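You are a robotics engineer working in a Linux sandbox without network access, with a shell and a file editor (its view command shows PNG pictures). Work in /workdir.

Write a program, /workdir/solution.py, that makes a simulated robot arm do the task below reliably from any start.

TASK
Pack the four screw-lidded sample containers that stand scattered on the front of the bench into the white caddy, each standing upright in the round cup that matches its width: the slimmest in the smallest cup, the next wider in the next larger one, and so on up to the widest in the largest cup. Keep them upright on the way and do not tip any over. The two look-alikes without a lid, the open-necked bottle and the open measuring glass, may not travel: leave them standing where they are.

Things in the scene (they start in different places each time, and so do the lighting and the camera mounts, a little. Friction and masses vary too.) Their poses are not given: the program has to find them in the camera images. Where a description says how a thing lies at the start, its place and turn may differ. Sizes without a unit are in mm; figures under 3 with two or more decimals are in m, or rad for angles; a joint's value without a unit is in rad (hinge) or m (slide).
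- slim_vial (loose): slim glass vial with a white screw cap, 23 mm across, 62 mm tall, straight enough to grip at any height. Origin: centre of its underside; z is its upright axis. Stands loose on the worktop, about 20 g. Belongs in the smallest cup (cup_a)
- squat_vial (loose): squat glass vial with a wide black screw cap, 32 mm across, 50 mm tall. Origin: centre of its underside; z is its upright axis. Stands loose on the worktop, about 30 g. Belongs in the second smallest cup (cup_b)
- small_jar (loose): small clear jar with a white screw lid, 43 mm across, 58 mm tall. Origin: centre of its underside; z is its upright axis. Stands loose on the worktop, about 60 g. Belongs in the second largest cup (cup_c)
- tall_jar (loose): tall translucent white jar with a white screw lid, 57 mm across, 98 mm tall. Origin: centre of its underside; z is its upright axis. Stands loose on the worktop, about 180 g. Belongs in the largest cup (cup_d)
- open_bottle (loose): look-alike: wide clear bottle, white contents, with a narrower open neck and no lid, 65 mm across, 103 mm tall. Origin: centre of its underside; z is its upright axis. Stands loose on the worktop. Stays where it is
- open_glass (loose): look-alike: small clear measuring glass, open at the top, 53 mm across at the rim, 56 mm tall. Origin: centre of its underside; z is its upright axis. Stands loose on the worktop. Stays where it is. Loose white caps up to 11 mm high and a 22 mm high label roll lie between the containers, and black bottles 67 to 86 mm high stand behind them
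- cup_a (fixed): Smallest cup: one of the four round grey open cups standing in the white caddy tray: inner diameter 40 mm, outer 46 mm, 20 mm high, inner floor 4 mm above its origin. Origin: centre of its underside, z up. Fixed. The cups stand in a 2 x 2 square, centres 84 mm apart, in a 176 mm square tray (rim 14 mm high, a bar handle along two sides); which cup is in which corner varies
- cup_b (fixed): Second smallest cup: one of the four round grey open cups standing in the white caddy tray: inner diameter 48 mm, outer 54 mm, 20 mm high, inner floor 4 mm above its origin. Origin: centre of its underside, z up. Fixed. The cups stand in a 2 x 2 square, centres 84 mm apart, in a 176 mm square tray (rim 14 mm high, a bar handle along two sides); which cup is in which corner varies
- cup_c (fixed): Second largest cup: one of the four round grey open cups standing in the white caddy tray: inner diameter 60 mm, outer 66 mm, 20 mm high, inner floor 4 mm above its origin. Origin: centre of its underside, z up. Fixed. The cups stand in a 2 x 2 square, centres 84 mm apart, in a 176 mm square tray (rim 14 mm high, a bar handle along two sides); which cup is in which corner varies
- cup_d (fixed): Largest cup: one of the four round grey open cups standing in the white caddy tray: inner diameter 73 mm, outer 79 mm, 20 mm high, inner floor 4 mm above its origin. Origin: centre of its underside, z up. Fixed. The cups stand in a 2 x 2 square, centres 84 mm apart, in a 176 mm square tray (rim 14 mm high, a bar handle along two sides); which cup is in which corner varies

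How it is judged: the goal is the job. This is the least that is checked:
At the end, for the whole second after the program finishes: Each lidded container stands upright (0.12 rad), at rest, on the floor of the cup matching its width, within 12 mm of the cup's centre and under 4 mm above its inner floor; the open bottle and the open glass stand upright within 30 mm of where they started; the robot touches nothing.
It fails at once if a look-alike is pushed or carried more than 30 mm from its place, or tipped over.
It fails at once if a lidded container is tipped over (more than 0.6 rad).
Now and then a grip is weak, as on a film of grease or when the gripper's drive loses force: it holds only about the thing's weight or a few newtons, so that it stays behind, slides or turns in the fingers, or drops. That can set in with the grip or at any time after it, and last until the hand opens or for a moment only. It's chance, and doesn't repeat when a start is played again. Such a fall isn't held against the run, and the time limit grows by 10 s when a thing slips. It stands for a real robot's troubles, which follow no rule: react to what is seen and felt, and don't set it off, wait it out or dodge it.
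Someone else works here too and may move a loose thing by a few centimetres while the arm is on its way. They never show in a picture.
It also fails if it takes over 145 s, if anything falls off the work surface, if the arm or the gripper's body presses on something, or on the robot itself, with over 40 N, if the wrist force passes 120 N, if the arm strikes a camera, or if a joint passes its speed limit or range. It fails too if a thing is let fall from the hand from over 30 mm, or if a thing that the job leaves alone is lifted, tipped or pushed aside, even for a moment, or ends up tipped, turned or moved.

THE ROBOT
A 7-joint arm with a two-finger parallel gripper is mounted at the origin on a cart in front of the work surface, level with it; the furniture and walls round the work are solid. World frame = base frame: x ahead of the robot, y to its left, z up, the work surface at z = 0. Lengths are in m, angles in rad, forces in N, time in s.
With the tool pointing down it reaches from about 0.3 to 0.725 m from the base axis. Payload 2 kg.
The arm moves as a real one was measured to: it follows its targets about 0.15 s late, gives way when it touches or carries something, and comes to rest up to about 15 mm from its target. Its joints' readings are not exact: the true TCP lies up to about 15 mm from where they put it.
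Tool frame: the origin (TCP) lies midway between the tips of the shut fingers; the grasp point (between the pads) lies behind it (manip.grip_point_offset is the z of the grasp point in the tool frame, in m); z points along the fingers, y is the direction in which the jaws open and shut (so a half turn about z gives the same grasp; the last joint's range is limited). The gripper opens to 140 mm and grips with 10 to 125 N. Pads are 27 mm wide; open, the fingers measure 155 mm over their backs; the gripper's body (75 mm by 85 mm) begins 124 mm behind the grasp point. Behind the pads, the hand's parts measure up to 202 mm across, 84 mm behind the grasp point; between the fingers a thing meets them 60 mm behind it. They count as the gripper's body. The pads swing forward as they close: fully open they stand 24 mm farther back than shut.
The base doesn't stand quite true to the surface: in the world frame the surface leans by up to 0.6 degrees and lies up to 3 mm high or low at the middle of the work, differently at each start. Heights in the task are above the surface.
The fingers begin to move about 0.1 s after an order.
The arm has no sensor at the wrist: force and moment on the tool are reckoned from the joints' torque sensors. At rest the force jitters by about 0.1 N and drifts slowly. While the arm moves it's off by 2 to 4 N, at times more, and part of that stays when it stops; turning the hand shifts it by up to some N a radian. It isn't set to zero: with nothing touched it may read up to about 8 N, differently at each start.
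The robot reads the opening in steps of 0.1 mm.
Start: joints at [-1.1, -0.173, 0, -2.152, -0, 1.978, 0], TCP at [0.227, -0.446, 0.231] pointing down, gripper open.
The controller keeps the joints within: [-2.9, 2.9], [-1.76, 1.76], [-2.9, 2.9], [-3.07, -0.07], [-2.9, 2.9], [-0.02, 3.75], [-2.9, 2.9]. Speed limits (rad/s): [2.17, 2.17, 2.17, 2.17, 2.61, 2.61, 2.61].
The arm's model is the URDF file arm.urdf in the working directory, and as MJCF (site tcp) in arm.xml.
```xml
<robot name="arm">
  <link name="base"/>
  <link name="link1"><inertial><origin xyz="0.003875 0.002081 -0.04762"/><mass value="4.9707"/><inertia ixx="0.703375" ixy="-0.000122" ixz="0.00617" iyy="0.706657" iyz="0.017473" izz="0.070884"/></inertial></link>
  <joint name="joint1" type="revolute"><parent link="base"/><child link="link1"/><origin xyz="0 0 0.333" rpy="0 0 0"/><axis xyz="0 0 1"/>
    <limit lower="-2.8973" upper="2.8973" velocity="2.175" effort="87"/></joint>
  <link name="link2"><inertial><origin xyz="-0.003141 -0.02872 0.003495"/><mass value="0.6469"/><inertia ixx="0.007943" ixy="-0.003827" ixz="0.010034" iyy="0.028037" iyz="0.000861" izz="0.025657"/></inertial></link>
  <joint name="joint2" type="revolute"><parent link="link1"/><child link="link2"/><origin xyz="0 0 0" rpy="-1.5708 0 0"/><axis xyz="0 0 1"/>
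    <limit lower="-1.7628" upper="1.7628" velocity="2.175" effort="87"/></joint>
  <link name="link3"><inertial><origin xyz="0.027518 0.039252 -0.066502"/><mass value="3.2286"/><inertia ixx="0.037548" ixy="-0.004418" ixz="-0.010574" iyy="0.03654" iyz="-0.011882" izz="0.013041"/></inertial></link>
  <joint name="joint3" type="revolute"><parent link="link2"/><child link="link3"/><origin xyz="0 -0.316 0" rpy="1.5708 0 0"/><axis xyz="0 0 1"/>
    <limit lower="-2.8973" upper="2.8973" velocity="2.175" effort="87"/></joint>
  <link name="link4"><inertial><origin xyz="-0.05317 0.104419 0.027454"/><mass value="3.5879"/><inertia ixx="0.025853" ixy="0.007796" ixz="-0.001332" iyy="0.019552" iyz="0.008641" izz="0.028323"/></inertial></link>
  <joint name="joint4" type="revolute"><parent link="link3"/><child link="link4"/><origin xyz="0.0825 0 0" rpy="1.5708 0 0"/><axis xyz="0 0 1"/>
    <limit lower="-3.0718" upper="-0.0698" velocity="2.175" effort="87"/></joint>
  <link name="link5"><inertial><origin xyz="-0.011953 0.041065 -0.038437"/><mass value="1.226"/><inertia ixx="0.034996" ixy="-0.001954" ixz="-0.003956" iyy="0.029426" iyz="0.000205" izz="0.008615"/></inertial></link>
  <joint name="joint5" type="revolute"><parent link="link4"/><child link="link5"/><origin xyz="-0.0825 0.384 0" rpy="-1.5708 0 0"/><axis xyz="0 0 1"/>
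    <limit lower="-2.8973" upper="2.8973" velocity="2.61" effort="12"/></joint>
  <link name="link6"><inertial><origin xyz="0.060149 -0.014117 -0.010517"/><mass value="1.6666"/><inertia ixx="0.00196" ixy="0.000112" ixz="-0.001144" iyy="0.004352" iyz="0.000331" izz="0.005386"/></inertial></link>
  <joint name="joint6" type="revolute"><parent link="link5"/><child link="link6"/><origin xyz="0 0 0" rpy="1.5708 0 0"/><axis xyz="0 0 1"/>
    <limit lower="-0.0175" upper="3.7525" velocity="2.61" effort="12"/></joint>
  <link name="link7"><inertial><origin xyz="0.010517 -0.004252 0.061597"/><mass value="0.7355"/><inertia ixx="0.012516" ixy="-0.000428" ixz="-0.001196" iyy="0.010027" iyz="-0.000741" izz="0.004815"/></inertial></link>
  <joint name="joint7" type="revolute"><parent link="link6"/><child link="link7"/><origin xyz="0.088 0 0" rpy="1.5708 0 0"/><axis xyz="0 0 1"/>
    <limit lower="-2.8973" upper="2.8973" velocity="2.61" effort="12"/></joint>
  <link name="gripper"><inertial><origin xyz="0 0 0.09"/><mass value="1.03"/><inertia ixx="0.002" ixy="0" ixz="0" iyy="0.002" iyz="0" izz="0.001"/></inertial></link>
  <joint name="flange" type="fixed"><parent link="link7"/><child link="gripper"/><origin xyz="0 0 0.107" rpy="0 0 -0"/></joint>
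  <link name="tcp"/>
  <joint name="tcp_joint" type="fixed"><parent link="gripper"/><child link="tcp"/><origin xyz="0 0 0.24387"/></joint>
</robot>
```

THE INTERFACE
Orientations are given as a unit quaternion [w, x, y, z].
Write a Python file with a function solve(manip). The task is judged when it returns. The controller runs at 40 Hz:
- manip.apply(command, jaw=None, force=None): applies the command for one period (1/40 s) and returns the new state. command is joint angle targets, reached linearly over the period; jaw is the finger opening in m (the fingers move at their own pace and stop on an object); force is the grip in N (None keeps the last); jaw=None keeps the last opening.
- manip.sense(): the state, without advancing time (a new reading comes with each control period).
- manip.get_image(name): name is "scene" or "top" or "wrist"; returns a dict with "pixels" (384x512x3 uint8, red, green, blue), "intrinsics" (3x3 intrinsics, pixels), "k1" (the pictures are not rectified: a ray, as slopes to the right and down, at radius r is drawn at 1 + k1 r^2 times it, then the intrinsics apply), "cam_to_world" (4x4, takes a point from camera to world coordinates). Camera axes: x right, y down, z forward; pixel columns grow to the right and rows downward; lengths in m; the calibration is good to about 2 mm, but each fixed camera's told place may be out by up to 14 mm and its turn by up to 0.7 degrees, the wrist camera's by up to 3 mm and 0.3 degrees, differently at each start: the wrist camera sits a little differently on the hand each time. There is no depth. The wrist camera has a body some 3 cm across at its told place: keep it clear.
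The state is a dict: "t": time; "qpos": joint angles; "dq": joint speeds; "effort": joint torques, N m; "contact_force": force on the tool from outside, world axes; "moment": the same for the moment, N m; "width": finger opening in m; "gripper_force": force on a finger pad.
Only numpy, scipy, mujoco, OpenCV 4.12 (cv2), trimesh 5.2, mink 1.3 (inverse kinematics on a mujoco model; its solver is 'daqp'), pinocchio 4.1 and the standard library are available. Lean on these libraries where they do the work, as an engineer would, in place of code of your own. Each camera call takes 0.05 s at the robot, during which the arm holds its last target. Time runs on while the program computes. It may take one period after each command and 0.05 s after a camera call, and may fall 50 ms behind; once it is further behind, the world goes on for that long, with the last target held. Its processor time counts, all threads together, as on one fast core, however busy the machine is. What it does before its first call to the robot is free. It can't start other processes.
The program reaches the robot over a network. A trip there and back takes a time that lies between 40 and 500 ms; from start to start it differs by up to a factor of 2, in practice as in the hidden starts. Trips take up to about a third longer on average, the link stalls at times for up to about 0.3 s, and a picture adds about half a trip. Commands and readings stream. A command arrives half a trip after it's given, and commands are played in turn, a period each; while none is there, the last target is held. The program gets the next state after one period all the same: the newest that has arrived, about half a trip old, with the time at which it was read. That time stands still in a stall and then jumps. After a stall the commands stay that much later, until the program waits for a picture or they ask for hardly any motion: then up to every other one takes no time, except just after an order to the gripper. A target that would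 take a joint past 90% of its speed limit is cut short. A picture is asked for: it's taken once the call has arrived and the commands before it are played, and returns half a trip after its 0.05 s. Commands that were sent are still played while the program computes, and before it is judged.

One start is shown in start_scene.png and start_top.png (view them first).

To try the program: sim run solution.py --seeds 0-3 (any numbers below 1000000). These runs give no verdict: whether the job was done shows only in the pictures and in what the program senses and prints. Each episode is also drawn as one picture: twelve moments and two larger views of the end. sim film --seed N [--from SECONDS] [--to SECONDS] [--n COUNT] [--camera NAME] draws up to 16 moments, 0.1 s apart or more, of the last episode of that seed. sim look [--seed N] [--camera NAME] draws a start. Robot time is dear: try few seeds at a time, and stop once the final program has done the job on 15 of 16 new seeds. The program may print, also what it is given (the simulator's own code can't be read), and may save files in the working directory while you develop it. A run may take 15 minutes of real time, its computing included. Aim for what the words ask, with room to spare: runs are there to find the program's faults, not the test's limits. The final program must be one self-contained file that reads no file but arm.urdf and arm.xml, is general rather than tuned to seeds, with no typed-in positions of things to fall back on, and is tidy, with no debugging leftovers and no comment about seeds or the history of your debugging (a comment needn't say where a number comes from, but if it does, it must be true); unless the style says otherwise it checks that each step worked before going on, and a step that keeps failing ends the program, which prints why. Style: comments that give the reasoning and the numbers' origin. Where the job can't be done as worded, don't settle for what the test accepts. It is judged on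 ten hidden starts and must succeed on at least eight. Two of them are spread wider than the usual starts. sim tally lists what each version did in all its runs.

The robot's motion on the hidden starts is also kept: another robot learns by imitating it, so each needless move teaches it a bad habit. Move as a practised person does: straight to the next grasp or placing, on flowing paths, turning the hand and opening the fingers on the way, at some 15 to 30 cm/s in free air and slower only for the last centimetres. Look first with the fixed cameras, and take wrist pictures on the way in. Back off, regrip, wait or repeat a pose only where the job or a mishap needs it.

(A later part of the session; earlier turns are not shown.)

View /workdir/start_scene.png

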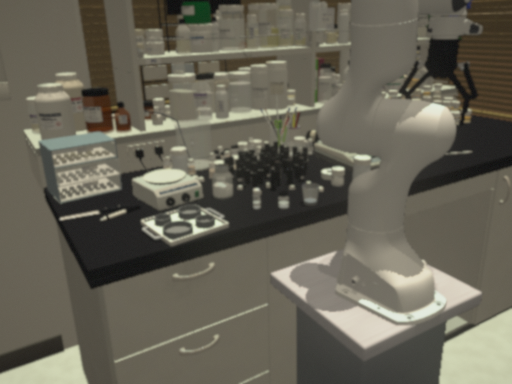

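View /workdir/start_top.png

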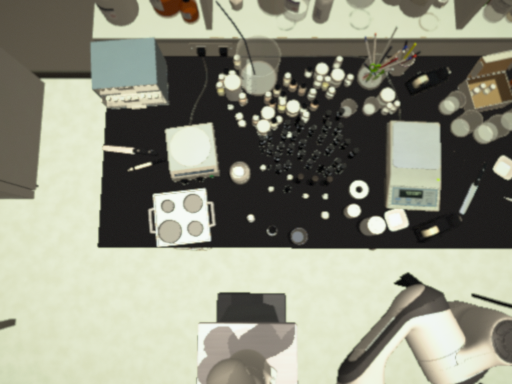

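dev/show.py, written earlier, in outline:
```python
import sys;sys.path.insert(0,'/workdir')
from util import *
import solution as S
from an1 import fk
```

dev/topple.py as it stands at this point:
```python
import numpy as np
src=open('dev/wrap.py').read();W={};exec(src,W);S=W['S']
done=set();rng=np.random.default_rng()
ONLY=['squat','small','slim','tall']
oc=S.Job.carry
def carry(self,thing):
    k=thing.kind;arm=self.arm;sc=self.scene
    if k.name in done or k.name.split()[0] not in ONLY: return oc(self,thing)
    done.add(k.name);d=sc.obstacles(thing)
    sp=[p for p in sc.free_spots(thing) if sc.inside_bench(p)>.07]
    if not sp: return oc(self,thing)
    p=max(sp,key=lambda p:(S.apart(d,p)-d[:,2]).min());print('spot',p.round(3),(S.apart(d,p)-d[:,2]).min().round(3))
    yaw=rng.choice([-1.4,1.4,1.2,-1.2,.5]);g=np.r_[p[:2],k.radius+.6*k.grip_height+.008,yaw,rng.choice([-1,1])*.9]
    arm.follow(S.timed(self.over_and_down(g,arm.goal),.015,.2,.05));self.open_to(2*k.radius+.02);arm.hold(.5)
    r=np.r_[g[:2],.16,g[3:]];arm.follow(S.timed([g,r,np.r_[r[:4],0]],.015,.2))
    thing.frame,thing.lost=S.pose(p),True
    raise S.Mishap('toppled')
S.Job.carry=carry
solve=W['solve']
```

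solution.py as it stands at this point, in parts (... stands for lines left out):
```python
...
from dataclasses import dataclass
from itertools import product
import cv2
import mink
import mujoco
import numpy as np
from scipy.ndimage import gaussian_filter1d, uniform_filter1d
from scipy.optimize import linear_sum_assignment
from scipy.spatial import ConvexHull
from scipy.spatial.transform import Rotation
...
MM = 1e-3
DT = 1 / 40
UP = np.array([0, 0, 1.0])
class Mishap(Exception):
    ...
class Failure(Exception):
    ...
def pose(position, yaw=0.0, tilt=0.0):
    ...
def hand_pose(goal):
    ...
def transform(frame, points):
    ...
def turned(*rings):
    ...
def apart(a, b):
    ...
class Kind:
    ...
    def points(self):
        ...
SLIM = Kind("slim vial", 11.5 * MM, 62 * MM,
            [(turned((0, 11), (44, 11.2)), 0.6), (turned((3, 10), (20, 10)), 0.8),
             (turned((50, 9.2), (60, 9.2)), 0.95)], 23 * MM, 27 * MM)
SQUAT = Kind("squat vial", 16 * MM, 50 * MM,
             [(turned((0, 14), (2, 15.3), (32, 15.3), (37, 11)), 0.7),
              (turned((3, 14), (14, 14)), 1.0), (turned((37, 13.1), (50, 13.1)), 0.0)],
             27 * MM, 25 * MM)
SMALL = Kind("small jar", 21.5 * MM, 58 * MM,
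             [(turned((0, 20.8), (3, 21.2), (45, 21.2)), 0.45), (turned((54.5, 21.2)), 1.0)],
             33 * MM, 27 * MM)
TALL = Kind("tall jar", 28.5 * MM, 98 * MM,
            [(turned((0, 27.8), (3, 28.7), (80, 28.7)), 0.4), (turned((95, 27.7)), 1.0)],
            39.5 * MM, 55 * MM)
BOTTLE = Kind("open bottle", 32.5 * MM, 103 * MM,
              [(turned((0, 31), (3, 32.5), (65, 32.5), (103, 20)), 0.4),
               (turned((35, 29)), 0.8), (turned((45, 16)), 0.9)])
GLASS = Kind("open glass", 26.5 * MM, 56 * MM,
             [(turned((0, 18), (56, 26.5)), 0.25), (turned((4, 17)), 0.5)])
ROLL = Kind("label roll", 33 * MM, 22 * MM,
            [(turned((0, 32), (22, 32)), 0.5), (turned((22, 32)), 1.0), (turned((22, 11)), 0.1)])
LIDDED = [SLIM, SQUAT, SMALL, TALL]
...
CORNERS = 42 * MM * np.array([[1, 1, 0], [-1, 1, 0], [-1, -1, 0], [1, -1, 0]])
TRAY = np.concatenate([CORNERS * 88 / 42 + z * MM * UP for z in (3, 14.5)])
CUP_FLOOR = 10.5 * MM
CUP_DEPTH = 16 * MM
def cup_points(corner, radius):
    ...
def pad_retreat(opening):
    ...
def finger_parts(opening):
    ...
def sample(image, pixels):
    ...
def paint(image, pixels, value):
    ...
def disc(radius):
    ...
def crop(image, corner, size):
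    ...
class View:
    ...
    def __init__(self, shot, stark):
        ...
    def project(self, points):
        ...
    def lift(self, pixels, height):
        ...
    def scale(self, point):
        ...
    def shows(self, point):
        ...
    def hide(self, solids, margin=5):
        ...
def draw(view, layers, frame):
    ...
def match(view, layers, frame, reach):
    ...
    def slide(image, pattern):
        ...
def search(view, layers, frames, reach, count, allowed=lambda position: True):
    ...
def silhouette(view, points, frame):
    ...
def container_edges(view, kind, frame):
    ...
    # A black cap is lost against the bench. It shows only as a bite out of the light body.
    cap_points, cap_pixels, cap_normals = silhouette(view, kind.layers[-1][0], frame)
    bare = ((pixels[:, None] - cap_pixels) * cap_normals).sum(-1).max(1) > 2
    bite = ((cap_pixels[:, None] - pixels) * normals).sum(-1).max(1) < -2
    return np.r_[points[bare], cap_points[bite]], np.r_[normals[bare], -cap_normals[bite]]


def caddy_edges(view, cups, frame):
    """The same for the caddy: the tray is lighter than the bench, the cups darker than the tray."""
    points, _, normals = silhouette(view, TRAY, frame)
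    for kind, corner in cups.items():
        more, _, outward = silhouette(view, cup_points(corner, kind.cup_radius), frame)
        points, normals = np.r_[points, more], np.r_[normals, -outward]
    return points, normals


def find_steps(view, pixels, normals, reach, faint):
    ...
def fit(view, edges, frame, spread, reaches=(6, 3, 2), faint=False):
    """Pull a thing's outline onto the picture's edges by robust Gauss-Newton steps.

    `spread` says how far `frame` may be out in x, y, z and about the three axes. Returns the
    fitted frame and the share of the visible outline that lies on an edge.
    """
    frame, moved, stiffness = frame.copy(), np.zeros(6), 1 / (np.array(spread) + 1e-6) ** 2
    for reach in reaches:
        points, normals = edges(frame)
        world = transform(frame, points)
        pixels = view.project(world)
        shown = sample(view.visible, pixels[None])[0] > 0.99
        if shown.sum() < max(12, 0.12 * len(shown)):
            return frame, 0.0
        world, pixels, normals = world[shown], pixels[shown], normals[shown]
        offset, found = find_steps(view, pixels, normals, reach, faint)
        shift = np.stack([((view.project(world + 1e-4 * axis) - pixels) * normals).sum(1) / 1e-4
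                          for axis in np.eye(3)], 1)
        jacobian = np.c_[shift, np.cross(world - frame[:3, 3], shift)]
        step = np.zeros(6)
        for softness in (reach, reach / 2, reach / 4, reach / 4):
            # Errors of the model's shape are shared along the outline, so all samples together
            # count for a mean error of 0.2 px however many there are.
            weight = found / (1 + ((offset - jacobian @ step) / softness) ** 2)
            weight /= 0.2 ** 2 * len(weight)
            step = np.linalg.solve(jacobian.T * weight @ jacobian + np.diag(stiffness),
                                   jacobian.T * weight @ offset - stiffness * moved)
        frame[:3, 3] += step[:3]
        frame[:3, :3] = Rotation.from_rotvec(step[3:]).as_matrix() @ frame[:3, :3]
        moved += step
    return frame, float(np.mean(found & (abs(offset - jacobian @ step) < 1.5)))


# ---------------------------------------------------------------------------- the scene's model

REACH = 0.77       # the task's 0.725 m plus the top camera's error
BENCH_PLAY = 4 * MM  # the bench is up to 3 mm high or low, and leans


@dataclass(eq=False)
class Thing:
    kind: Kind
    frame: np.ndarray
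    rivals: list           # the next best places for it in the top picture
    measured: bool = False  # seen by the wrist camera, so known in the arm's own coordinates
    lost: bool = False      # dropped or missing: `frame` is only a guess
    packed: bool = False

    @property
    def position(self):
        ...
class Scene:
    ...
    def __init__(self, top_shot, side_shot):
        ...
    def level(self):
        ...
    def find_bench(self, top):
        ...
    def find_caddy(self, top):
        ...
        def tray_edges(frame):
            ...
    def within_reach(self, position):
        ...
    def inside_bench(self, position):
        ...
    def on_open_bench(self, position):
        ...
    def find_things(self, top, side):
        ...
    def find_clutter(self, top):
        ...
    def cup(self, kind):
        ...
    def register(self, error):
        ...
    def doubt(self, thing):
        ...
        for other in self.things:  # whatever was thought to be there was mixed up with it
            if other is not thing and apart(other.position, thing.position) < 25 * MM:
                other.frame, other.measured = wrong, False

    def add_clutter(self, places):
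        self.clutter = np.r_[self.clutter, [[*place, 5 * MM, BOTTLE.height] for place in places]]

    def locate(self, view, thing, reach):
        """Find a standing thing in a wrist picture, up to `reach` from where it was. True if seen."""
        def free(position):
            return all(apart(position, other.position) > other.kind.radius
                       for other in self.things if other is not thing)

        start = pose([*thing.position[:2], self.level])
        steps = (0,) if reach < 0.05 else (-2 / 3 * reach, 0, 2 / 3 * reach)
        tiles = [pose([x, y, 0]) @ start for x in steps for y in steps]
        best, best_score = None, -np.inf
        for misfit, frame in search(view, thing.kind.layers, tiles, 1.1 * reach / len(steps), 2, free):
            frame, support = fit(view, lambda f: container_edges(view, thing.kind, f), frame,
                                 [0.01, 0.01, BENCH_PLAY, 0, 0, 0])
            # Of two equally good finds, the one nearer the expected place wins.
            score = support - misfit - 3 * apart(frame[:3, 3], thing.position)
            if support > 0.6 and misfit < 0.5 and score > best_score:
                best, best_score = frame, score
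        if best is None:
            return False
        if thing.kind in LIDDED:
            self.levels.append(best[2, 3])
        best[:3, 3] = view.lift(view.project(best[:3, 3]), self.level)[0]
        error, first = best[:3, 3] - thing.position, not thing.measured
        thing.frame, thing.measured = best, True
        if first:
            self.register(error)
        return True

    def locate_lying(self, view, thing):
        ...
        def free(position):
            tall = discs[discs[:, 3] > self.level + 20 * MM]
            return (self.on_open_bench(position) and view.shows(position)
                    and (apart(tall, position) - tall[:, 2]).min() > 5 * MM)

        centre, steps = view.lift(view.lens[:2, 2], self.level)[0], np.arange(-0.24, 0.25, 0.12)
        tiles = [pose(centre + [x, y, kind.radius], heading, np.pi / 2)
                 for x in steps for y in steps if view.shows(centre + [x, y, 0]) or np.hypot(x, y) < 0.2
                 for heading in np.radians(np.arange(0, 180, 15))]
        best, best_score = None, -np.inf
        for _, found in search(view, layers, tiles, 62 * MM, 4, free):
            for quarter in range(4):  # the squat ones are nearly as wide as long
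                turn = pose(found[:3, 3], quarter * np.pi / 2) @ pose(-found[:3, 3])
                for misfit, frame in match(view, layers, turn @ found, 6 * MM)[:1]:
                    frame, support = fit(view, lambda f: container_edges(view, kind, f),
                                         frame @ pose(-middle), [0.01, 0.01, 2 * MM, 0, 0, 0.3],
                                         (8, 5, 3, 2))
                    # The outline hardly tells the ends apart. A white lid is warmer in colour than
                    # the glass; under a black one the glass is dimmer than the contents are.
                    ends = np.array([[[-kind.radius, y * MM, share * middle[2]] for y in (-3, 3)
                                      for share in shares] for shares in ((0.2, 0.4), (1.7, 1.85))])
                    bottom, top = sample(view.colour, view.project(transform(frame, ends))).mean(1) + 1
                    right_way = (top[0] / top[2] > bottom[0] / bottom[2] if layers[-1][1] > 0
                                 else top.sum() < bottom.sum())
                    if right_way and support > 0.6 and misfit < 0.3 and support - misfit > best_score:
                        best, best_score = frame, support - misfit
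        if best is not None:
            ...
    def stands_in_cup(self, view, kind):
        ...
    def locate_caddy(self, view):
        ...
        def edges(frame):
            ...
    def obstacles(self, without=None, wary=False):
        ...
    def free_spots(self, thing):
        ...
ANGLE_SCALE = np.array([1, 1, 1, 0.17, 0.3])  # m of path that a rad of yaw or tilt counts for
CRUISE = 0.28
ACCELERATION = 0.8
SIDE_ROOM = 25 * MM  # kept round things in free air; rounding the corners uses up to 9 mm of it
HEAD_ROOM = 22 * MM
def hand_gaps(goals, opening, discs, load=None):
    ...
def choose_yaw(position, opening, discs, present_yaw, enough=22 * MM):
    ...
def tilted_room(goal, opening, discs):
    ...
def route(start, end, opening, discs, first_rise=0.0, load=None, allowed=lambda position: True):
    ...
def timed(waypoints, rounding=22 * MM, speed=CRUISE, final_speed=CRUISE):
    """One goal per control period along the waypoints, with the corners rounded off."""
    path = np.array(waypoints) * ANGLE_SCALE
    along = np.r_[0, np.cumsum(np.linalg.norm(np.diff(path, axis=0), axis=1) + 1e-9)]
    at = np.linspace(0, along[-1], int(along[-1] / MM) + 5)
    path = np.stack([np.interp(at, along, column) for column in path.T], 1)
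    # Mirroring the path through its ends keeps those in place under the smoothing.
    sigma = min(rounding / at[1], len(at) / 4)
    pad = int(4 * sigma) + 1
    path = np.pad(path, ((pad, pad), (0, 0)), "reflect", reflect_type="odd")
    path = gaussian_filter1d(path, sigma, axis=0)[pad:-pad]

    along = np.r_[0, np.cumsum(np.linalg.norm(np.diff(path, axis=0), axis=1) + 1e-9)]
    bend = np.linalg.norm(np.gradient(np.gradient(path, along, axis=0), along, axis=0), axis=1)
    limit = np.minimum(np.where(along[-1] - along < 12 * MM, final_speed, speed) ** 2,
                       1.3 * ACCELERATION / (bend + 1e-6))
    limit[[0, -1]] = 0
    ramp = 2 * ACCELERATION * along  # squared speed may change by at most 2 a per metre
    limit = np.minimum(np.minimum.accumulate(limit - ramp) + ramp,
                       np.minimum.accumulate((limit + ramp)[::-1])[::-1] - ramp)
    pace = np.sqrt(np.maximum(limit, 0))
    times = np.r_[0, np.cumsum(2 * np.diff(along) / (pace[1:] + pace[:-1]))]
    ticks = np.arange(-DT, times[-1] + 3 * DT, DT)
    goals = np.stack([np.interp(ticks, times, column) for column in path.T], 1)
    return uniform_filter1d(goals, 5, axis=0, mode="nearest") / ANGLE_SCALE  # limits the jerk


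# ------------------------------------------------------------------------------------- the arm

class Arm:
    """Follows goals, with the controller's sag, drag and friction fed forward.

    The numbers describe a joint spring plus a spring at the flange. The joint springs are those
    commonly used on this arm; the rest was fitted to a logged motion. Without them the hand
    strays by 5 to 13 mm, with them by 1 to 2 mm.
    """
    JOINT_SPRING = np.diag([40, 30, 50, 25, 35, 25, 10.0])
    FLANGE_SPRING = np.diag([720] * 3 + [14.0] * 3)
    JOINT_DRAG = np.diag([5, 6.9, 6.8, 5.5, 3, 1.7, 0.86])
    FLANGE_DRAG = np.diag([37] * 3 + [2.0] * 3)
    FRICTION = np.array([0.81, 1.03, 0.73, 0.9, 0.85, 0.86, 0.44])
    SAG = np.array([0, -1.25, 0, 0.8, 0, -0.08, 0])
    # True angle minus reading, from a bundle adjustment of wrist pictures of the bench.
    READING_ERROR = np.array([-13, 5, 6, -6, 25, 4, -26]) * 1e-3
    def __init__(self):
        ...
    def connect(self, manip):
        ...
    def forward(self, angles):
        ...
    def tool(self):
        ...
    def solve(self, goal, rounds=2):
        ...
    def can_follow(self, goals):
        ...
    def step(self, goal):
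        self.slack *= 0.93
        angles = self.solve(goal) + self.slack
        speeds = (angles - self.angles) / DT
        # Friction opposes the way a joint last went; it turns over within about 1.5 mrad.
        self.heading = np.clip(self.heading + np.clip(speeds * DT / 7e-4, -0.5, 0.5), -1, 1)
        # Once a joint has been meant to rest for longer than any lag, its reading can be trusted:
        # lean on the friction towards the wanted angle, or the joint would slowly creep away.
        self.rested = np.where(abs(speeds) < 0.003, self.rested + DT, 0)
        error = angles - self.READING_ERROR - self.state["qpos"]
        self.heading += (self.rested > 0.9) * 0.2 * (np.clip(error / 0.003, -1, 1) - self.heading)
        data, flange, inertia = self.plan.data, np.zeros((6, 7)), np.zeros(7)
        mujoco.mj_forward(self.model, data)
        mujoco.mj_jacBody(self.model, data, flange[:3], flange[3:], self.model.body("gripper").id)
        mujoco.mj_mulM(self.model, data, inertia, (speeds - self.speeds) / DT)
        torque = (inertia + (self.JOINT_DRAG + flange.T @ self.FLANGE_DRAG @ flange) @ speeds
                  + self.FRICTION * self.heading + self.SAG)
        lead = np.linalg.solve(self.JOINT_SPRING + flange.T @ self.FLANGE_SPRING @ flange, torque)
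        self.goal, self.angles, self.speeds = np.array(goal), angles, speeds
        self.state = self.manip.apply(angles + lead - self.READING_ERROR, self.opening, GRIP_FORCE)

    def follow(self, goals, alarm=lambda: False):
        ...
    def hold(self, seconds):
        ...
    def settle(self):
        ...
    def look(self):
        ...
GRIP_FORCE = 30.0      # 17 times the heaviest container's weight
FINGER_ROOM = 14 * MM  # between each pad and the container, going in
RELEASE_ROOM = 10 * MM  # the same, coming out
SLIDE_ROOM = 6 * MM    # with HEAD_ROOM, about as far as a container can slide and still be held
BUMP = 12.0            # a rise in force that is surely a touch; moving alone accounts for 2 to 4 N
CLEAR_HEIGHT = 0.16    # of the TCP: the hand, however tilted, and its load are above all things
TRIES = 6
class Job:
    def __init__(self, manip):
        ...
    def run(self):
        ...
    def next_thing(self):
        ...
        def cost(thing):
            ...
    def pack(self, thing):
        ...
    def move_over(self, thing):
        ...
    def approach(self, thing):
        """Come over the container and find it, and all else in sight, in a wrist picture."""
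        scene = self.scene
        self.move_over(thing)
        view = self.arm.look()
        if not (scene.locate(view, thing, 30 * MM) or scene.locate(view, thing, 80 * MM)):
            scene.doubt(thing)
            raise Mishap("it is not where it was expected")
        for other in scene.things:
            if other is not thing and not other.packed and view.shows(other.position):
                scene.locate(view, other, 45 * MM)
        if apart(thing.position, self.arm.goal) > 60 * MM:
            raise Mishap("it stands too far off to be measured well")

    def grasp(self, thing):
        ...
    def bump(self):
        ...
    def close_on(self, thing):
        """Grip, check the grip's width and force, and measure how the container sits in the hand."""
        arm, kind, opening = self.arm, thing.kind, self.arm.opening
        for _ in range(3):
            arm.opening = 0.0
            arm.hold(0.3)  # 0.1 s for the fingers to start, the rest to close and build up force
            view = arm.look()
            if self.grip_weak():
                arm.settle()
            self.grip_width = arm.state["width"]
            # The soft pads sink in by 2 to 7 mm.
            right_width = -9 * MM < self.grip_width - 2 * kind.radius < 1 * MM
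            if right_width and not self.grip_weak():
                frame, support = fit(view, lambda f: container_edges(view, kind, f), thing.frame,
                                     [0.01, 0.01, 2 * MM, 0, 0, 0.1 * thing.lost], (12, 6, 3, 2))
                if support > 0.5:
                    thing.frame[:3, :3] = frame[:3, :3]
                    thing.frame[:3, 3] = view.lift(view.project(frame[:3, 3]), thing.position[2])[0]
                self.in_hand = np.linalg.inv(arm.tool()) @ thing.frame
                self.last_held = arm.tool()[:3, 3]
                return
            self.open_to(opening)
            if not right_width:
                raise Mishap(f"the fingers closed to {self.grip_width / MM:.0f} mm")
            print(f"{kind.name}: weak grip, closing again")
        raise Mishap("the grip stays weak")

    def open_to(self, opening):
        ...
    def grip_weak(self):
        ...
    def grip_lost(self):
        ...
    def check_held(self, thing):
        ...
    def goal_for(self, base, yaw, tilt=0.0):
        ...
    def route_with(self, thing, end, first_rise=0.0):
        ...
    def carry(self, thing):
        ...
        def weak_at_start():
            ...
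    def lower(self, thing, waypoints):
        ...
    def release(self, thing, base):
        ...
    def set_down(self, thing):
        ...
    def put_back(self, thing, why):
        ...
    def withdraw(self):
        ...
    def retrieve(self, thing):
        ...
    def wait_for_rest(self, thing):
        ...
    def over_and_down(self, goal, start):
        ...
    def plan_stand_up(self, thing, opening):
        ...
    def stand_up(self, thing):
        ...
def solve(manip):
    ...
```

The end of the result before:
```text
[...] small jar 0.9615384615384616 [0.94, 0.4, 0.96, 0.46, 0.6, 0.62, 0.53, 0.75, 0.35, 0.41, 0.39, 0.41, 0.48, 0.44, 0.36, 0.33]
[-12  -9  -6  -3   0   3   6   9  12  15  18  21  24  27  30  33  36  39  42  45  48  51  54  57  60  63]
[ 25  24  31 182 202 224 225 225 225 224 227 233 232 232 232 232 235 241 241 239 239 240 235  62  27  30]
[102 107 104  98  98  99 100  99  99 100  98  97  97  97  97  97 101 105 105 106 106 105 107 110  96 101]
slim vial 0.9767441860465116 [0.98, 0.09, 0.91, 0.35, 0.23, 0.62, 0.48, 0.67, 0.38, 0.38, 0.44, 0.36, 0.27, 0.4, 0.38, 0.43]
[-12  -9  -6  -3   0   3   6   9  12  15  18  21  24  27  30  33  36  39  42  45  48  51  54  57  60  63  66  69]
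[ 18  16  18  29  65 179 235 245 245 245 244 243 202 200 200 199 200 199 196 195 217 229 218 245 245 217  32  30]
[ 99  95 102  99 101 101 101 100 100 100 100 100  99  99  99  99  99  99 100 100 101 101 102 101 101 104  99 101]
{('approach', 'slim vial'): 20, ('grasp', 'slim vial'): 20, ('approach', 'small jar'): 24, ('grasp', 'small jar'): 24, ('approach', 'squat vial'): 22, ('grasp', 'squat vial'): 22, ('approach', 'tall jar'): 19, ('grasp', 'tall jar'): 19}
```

```bash
cd /workdir/dev; cat > st2.py <<'E'
from show import *
R=pickle.load(open('/tmp/R.pkl','rb'));C={}
def views(key):
    for p,i,cam,fr in R[key]:
        if p not in C: C[p]=pickle.load(open(p,'rb'))[1]
        pic=C[p][i];v=S.View(dict(pic[2],cam_to_world=cam),True)
        X=fk(pic[3]['qpos']+S.Arm.READING_ERROR);v.hide([S.transform(X,q) for q in S.finger_parts(pic[3]['width'])])
        yield v,S.pose(fr[:3,3])
def ev(kind,name):
    o=[]
    for v,fr in views((name,kind.name)):
        m=S.match(v,kind.layers,fr,.006)
        f,s=S.fit(v,lambda f:S.container_edges(v,kind,f),m[0][1] if m and name=='approach' else fr,[.01,.01,.004 if name=='approach' else .002,0,0,0],(6,3,2) if name=='approach' else (12,6,3,2))
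        o.append((int(s*100),int(m[0][0]*100) if m else 99,f[2,3]*1e3))
    o=np.array(o);print(kind.name,name,'sup',np.sort(o[:,0]).astype(int),'mis max',np.sort(o[:,1])[-3:],'z',o[:,2].mean().round(1))
for k in S.LIDDED:
    for n in('approach','grasp'): ev(k,n)
T=S.turned
for r0,r,rc in((15,15.8,13.1),(15,15.8,13.6),(14.5,15.5,13.6),(15.3,16,14)):
    S.SQUAT.layers=[(T((0,r0),(2,r),(32,r),(39,11)),.7),S.SQUAT.layers[1],(T((38,rc),(50,rc)),0.)];print(r0,r,rc)
    for n in('approach','grasp'): ev(S.SQUAT,n)
E
python st2.py
```

```text
slim vial approach sup [ 86  87  90  95  95  95  95  97  97  97 100 100 100 100 100 100 100 100 100 100] mis max [ 4.  6. 12.] z -0.3
slim vial grasp sup [ 88  92  92 100 100 100 100 100 100 100 100 100 100 100 100 100 100 100 100 100] mis max [2. 2. 5.] z -0.6
squat vial approach sup [ 90  90  92  95  97  97  97  97  97 100 100 100 100 100 100 100 100 100 100 100 100 100] mis max [29. 29. 29.] z 0.9
squat vial grasp sup [ 45  69  77  79  86  86  87  90  91  91  92  95  95 100 100 100 100 100 100 100 100 100] mis max [16. 20. 22.] z 0.2
small jar approach sup [100 100 100 100 100 100 100 100 100 100 100 100 100 100 100 100 100 100 100 100 100 100 100 100] mis max [ 3.  6. 18.] z 0.7
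small jar grasp sup [100 100 100 100 100 100 100 100 100 100 100 100 100 100 100 100 100 100 100 100 100 100 100 100] mis max [2. 5. 7.] z 1.3
tall jar approach sup [ 98 100 100 100 100 100 100 100 100 100 100 100 100 100 100 100 100 100 100] mis max [2. 2. 4.] z 0.5
tall jar grasp sup [ 77  90  93  98  98 100 100 100 100 100 100 100 100 100 100 100 100 100 100] mis max [2. 3. 4.] z 0.9
15 15.8 13.1
squat vial approach sup [ 81  86  86  87  88  88  88  90  90  93  95  95  97  97  97  97 100 100 100 100 100 100] mis max [14. 14. 15.] z -0.1
squat vial grasp sup [ 60  71  73  78  78  80  86  86  95  95  95 100 100 100 100 100 100 100 100 100 100 100] mis max [10. 14. 14.] z 0.6
15 15.8 13.6
squat vial approach sup [ 89  90  92  95  95  95  95  97  97  97 100 100 100 100 100 100 100 100 100 100 100 100] mis max [23. 24. 26.] z -0.7
squat vial grasp sup [ 59  64  68  86  87  87  90  90  90  95  95  95 100 100 100 100 100 100 100 100 100 100] mis max [13. 20. 20.] z 0.4
14.5 15.5 13.6
squat vial approach sup [ 90  94  95  97 100 100 100 100 100 100 100 100 100 100 100 100 100 100 100 100 100 100] mis max [32. 32. 33.] z -0.0
squat vial grasp sup [ 52  78  81  82  82  83  83  90  91  92  95 100 100 100 100 100 100 100 100 100 100 100] mis max [17. 22. 22.] z 0.1
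15.3 16 14
squat vial approach sup [ 83  94  95  97  97  97 100 100 100 100 100 100 100 100 100 100 100 100 100 100 100 100] mis max [31. 32. 34.] z -1.3
squat vial grasp sup [ 45  77  86  86  86  91  91  91  95  95  95  95 100 100 100 100 100 100 100 100 100 100] mis max [16. 21. 22.] z 0.1
```

```bash
cd /workdir; python - <<'E'
s=open('solution.py').read()
def rep(a,b):
    global s
    assert s.count(a)==1,(s.count(a),a);s=s.replace(a,b)
# ends of a lying container
a=s.index("                    # The outline hardly tells the ends apart.");b=s.index("                        best, best_score = frame, support - misfit\n")
s=s[:a]+'''                    if (support > 0.7 and misfit < 0.3 and support - misfit > best_score
                            and lies_right_way(view, kind, frame, 2 * middle[2])):
'''+s[b:]
rep('''def caddy_edges(''','''def lies_right_way(view, kind, frame, length):
    """Whether a lying container's lid is at the end `frame` says, which the outline hardly tells.

    A vial's white contents stay in its lower half. A jar's lid is warmer in colour than its body.
    """
    vial = kind in (SLIM, SQUAT)
    shares = np.array([0.25, 0.3] if vial else [0.1, 0.2])
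    ends = np.array([[[0, y * MM, share * length] for y in (-3, 3) for share in end]
                     for end in (shares, 1 - shares)])
    low, high = sample(view.colour, view.project(transform(frame, ends))).mean(1) + 1
    return low.sum() > high.sum() if vial else high[0] / high[2] > low[0] / low[2]


def caddy_edges(''')
rep('''    def locate(self, view, thing, reach):
        """Find a standing thing in a wrist picture, up to `reach` from where it was. True if seen."""
        def free(position):
            return all(apart(position, other.position) > other.kind.radius
                       for other in self.things if other is not thing)
''','''    def locate(self, view, thing, reach, least_support=0.7):
        """Find a standing thing in a wrist picture, up to `reach` from where it was. True if seen.

        Seen from above the hand's next grasp, a container's support is 0.85 or more; a loose cap
        that is taken for the slim vial gets about 0.6.
        """
        def free(position):
            return (all(apart(position, place) > 12 * MM for place in thing.ruled_out)
                    and all(apart(position, other.position) > other.kind.radius
                            for other in self.things if other is not thing))
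''')
rep("if support > 0.6 and misfit < 0.5 and","if support > least_support and misfit < 0.5 and")
rep("scene.locate(view, thing, 30 * MM) or","scene.locate(view, thing, 30 * MM, 0.85) or")
rep('''    packed: bool = False
''','''    packed: bool = False
    ruled_out: tuple = ()   # places where the fingers found that it is not
''')
rep('''            if not right_width:
''','''            if not right_width:
                thing.ruled_out, thing.measured = (*thing.ruled_out, thing.position.copy()), False
''')
rep('''        angles = self.solve(goal) + self.slack
        speeds''','''        angles = self.solve(goal) + self.slack
        self.goal = np.array(goal)
        # Near a singular pose some joint would have to race, so the step then takes longer.
        periods = 1 + int((abs(angles - self.angles) / self.TOP_SPEED).max() / DT)
        for between in np.linspace(self.angles, angles, periods + 1)[1:]:
            self.command(between)

    def command(self, angles):
        speeds''')
rep("self.goal, self.angles, self.speeds = np.array(goal), angles, speeds","self.angles, self.speeds = angles, speeds")
rep('''    # True angle minus''','''    TOP_SPEED = 0.7 * np.array([2.17] * 4 + [2.61] * 3)
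    # True angle minus''')
open('solution.py','w').write(s)
E
sed -i "s/^ONLY=.*/ONLY=['squat','slim','tall']/" dev/topple.py; sim run dev/topple.py --seeds 27,29 | tee /tmp/o
```

```text
seed 27: ran (21.59 s, 0.71 s of it while the program computed)
  peaks (forces smoothed over 0.04 s; joint_speed as a share of its limit): {'wrist_N': 10.21, 'joint_speed': 0.46}; upsets: ['slim_vial was moved 32 mm at 2.4 s']
  printed:
    spot [ 0.48  -0.15   0.001] 0.077
    squat vial: toppled
    stopped: the squat vial lies where the hand has no room to stand it up
    tag 8415
seed 29: ran (104.8 s, 2.31 s of it while the program computed)
  peaks (forces smoothed over 0.04 s; joint_speed as a share of its limit): {'wrist_N': 10.86, 'joint_speed': 0.84}
  printed:
    spot [ 0.48  -0.09   0.001] 0.087
    squat vial: toppled
    spot [ 0.48  -0.09   0.001] 0.087
    slim vial: toppled
    spot [ 0.48  -0.09   0.001] 0.087
    tall jar: toppled
    all four containers are packed
    tag 8203
seed 27 drawn, picture: /workdir/pics/film_90_27.png
seed 29 drawn, picture: /workdir/pics/film_90_29.png
2 run
```

View /workdir/pics/film_90_29.png

View /workdir/pics/film_90_27.png

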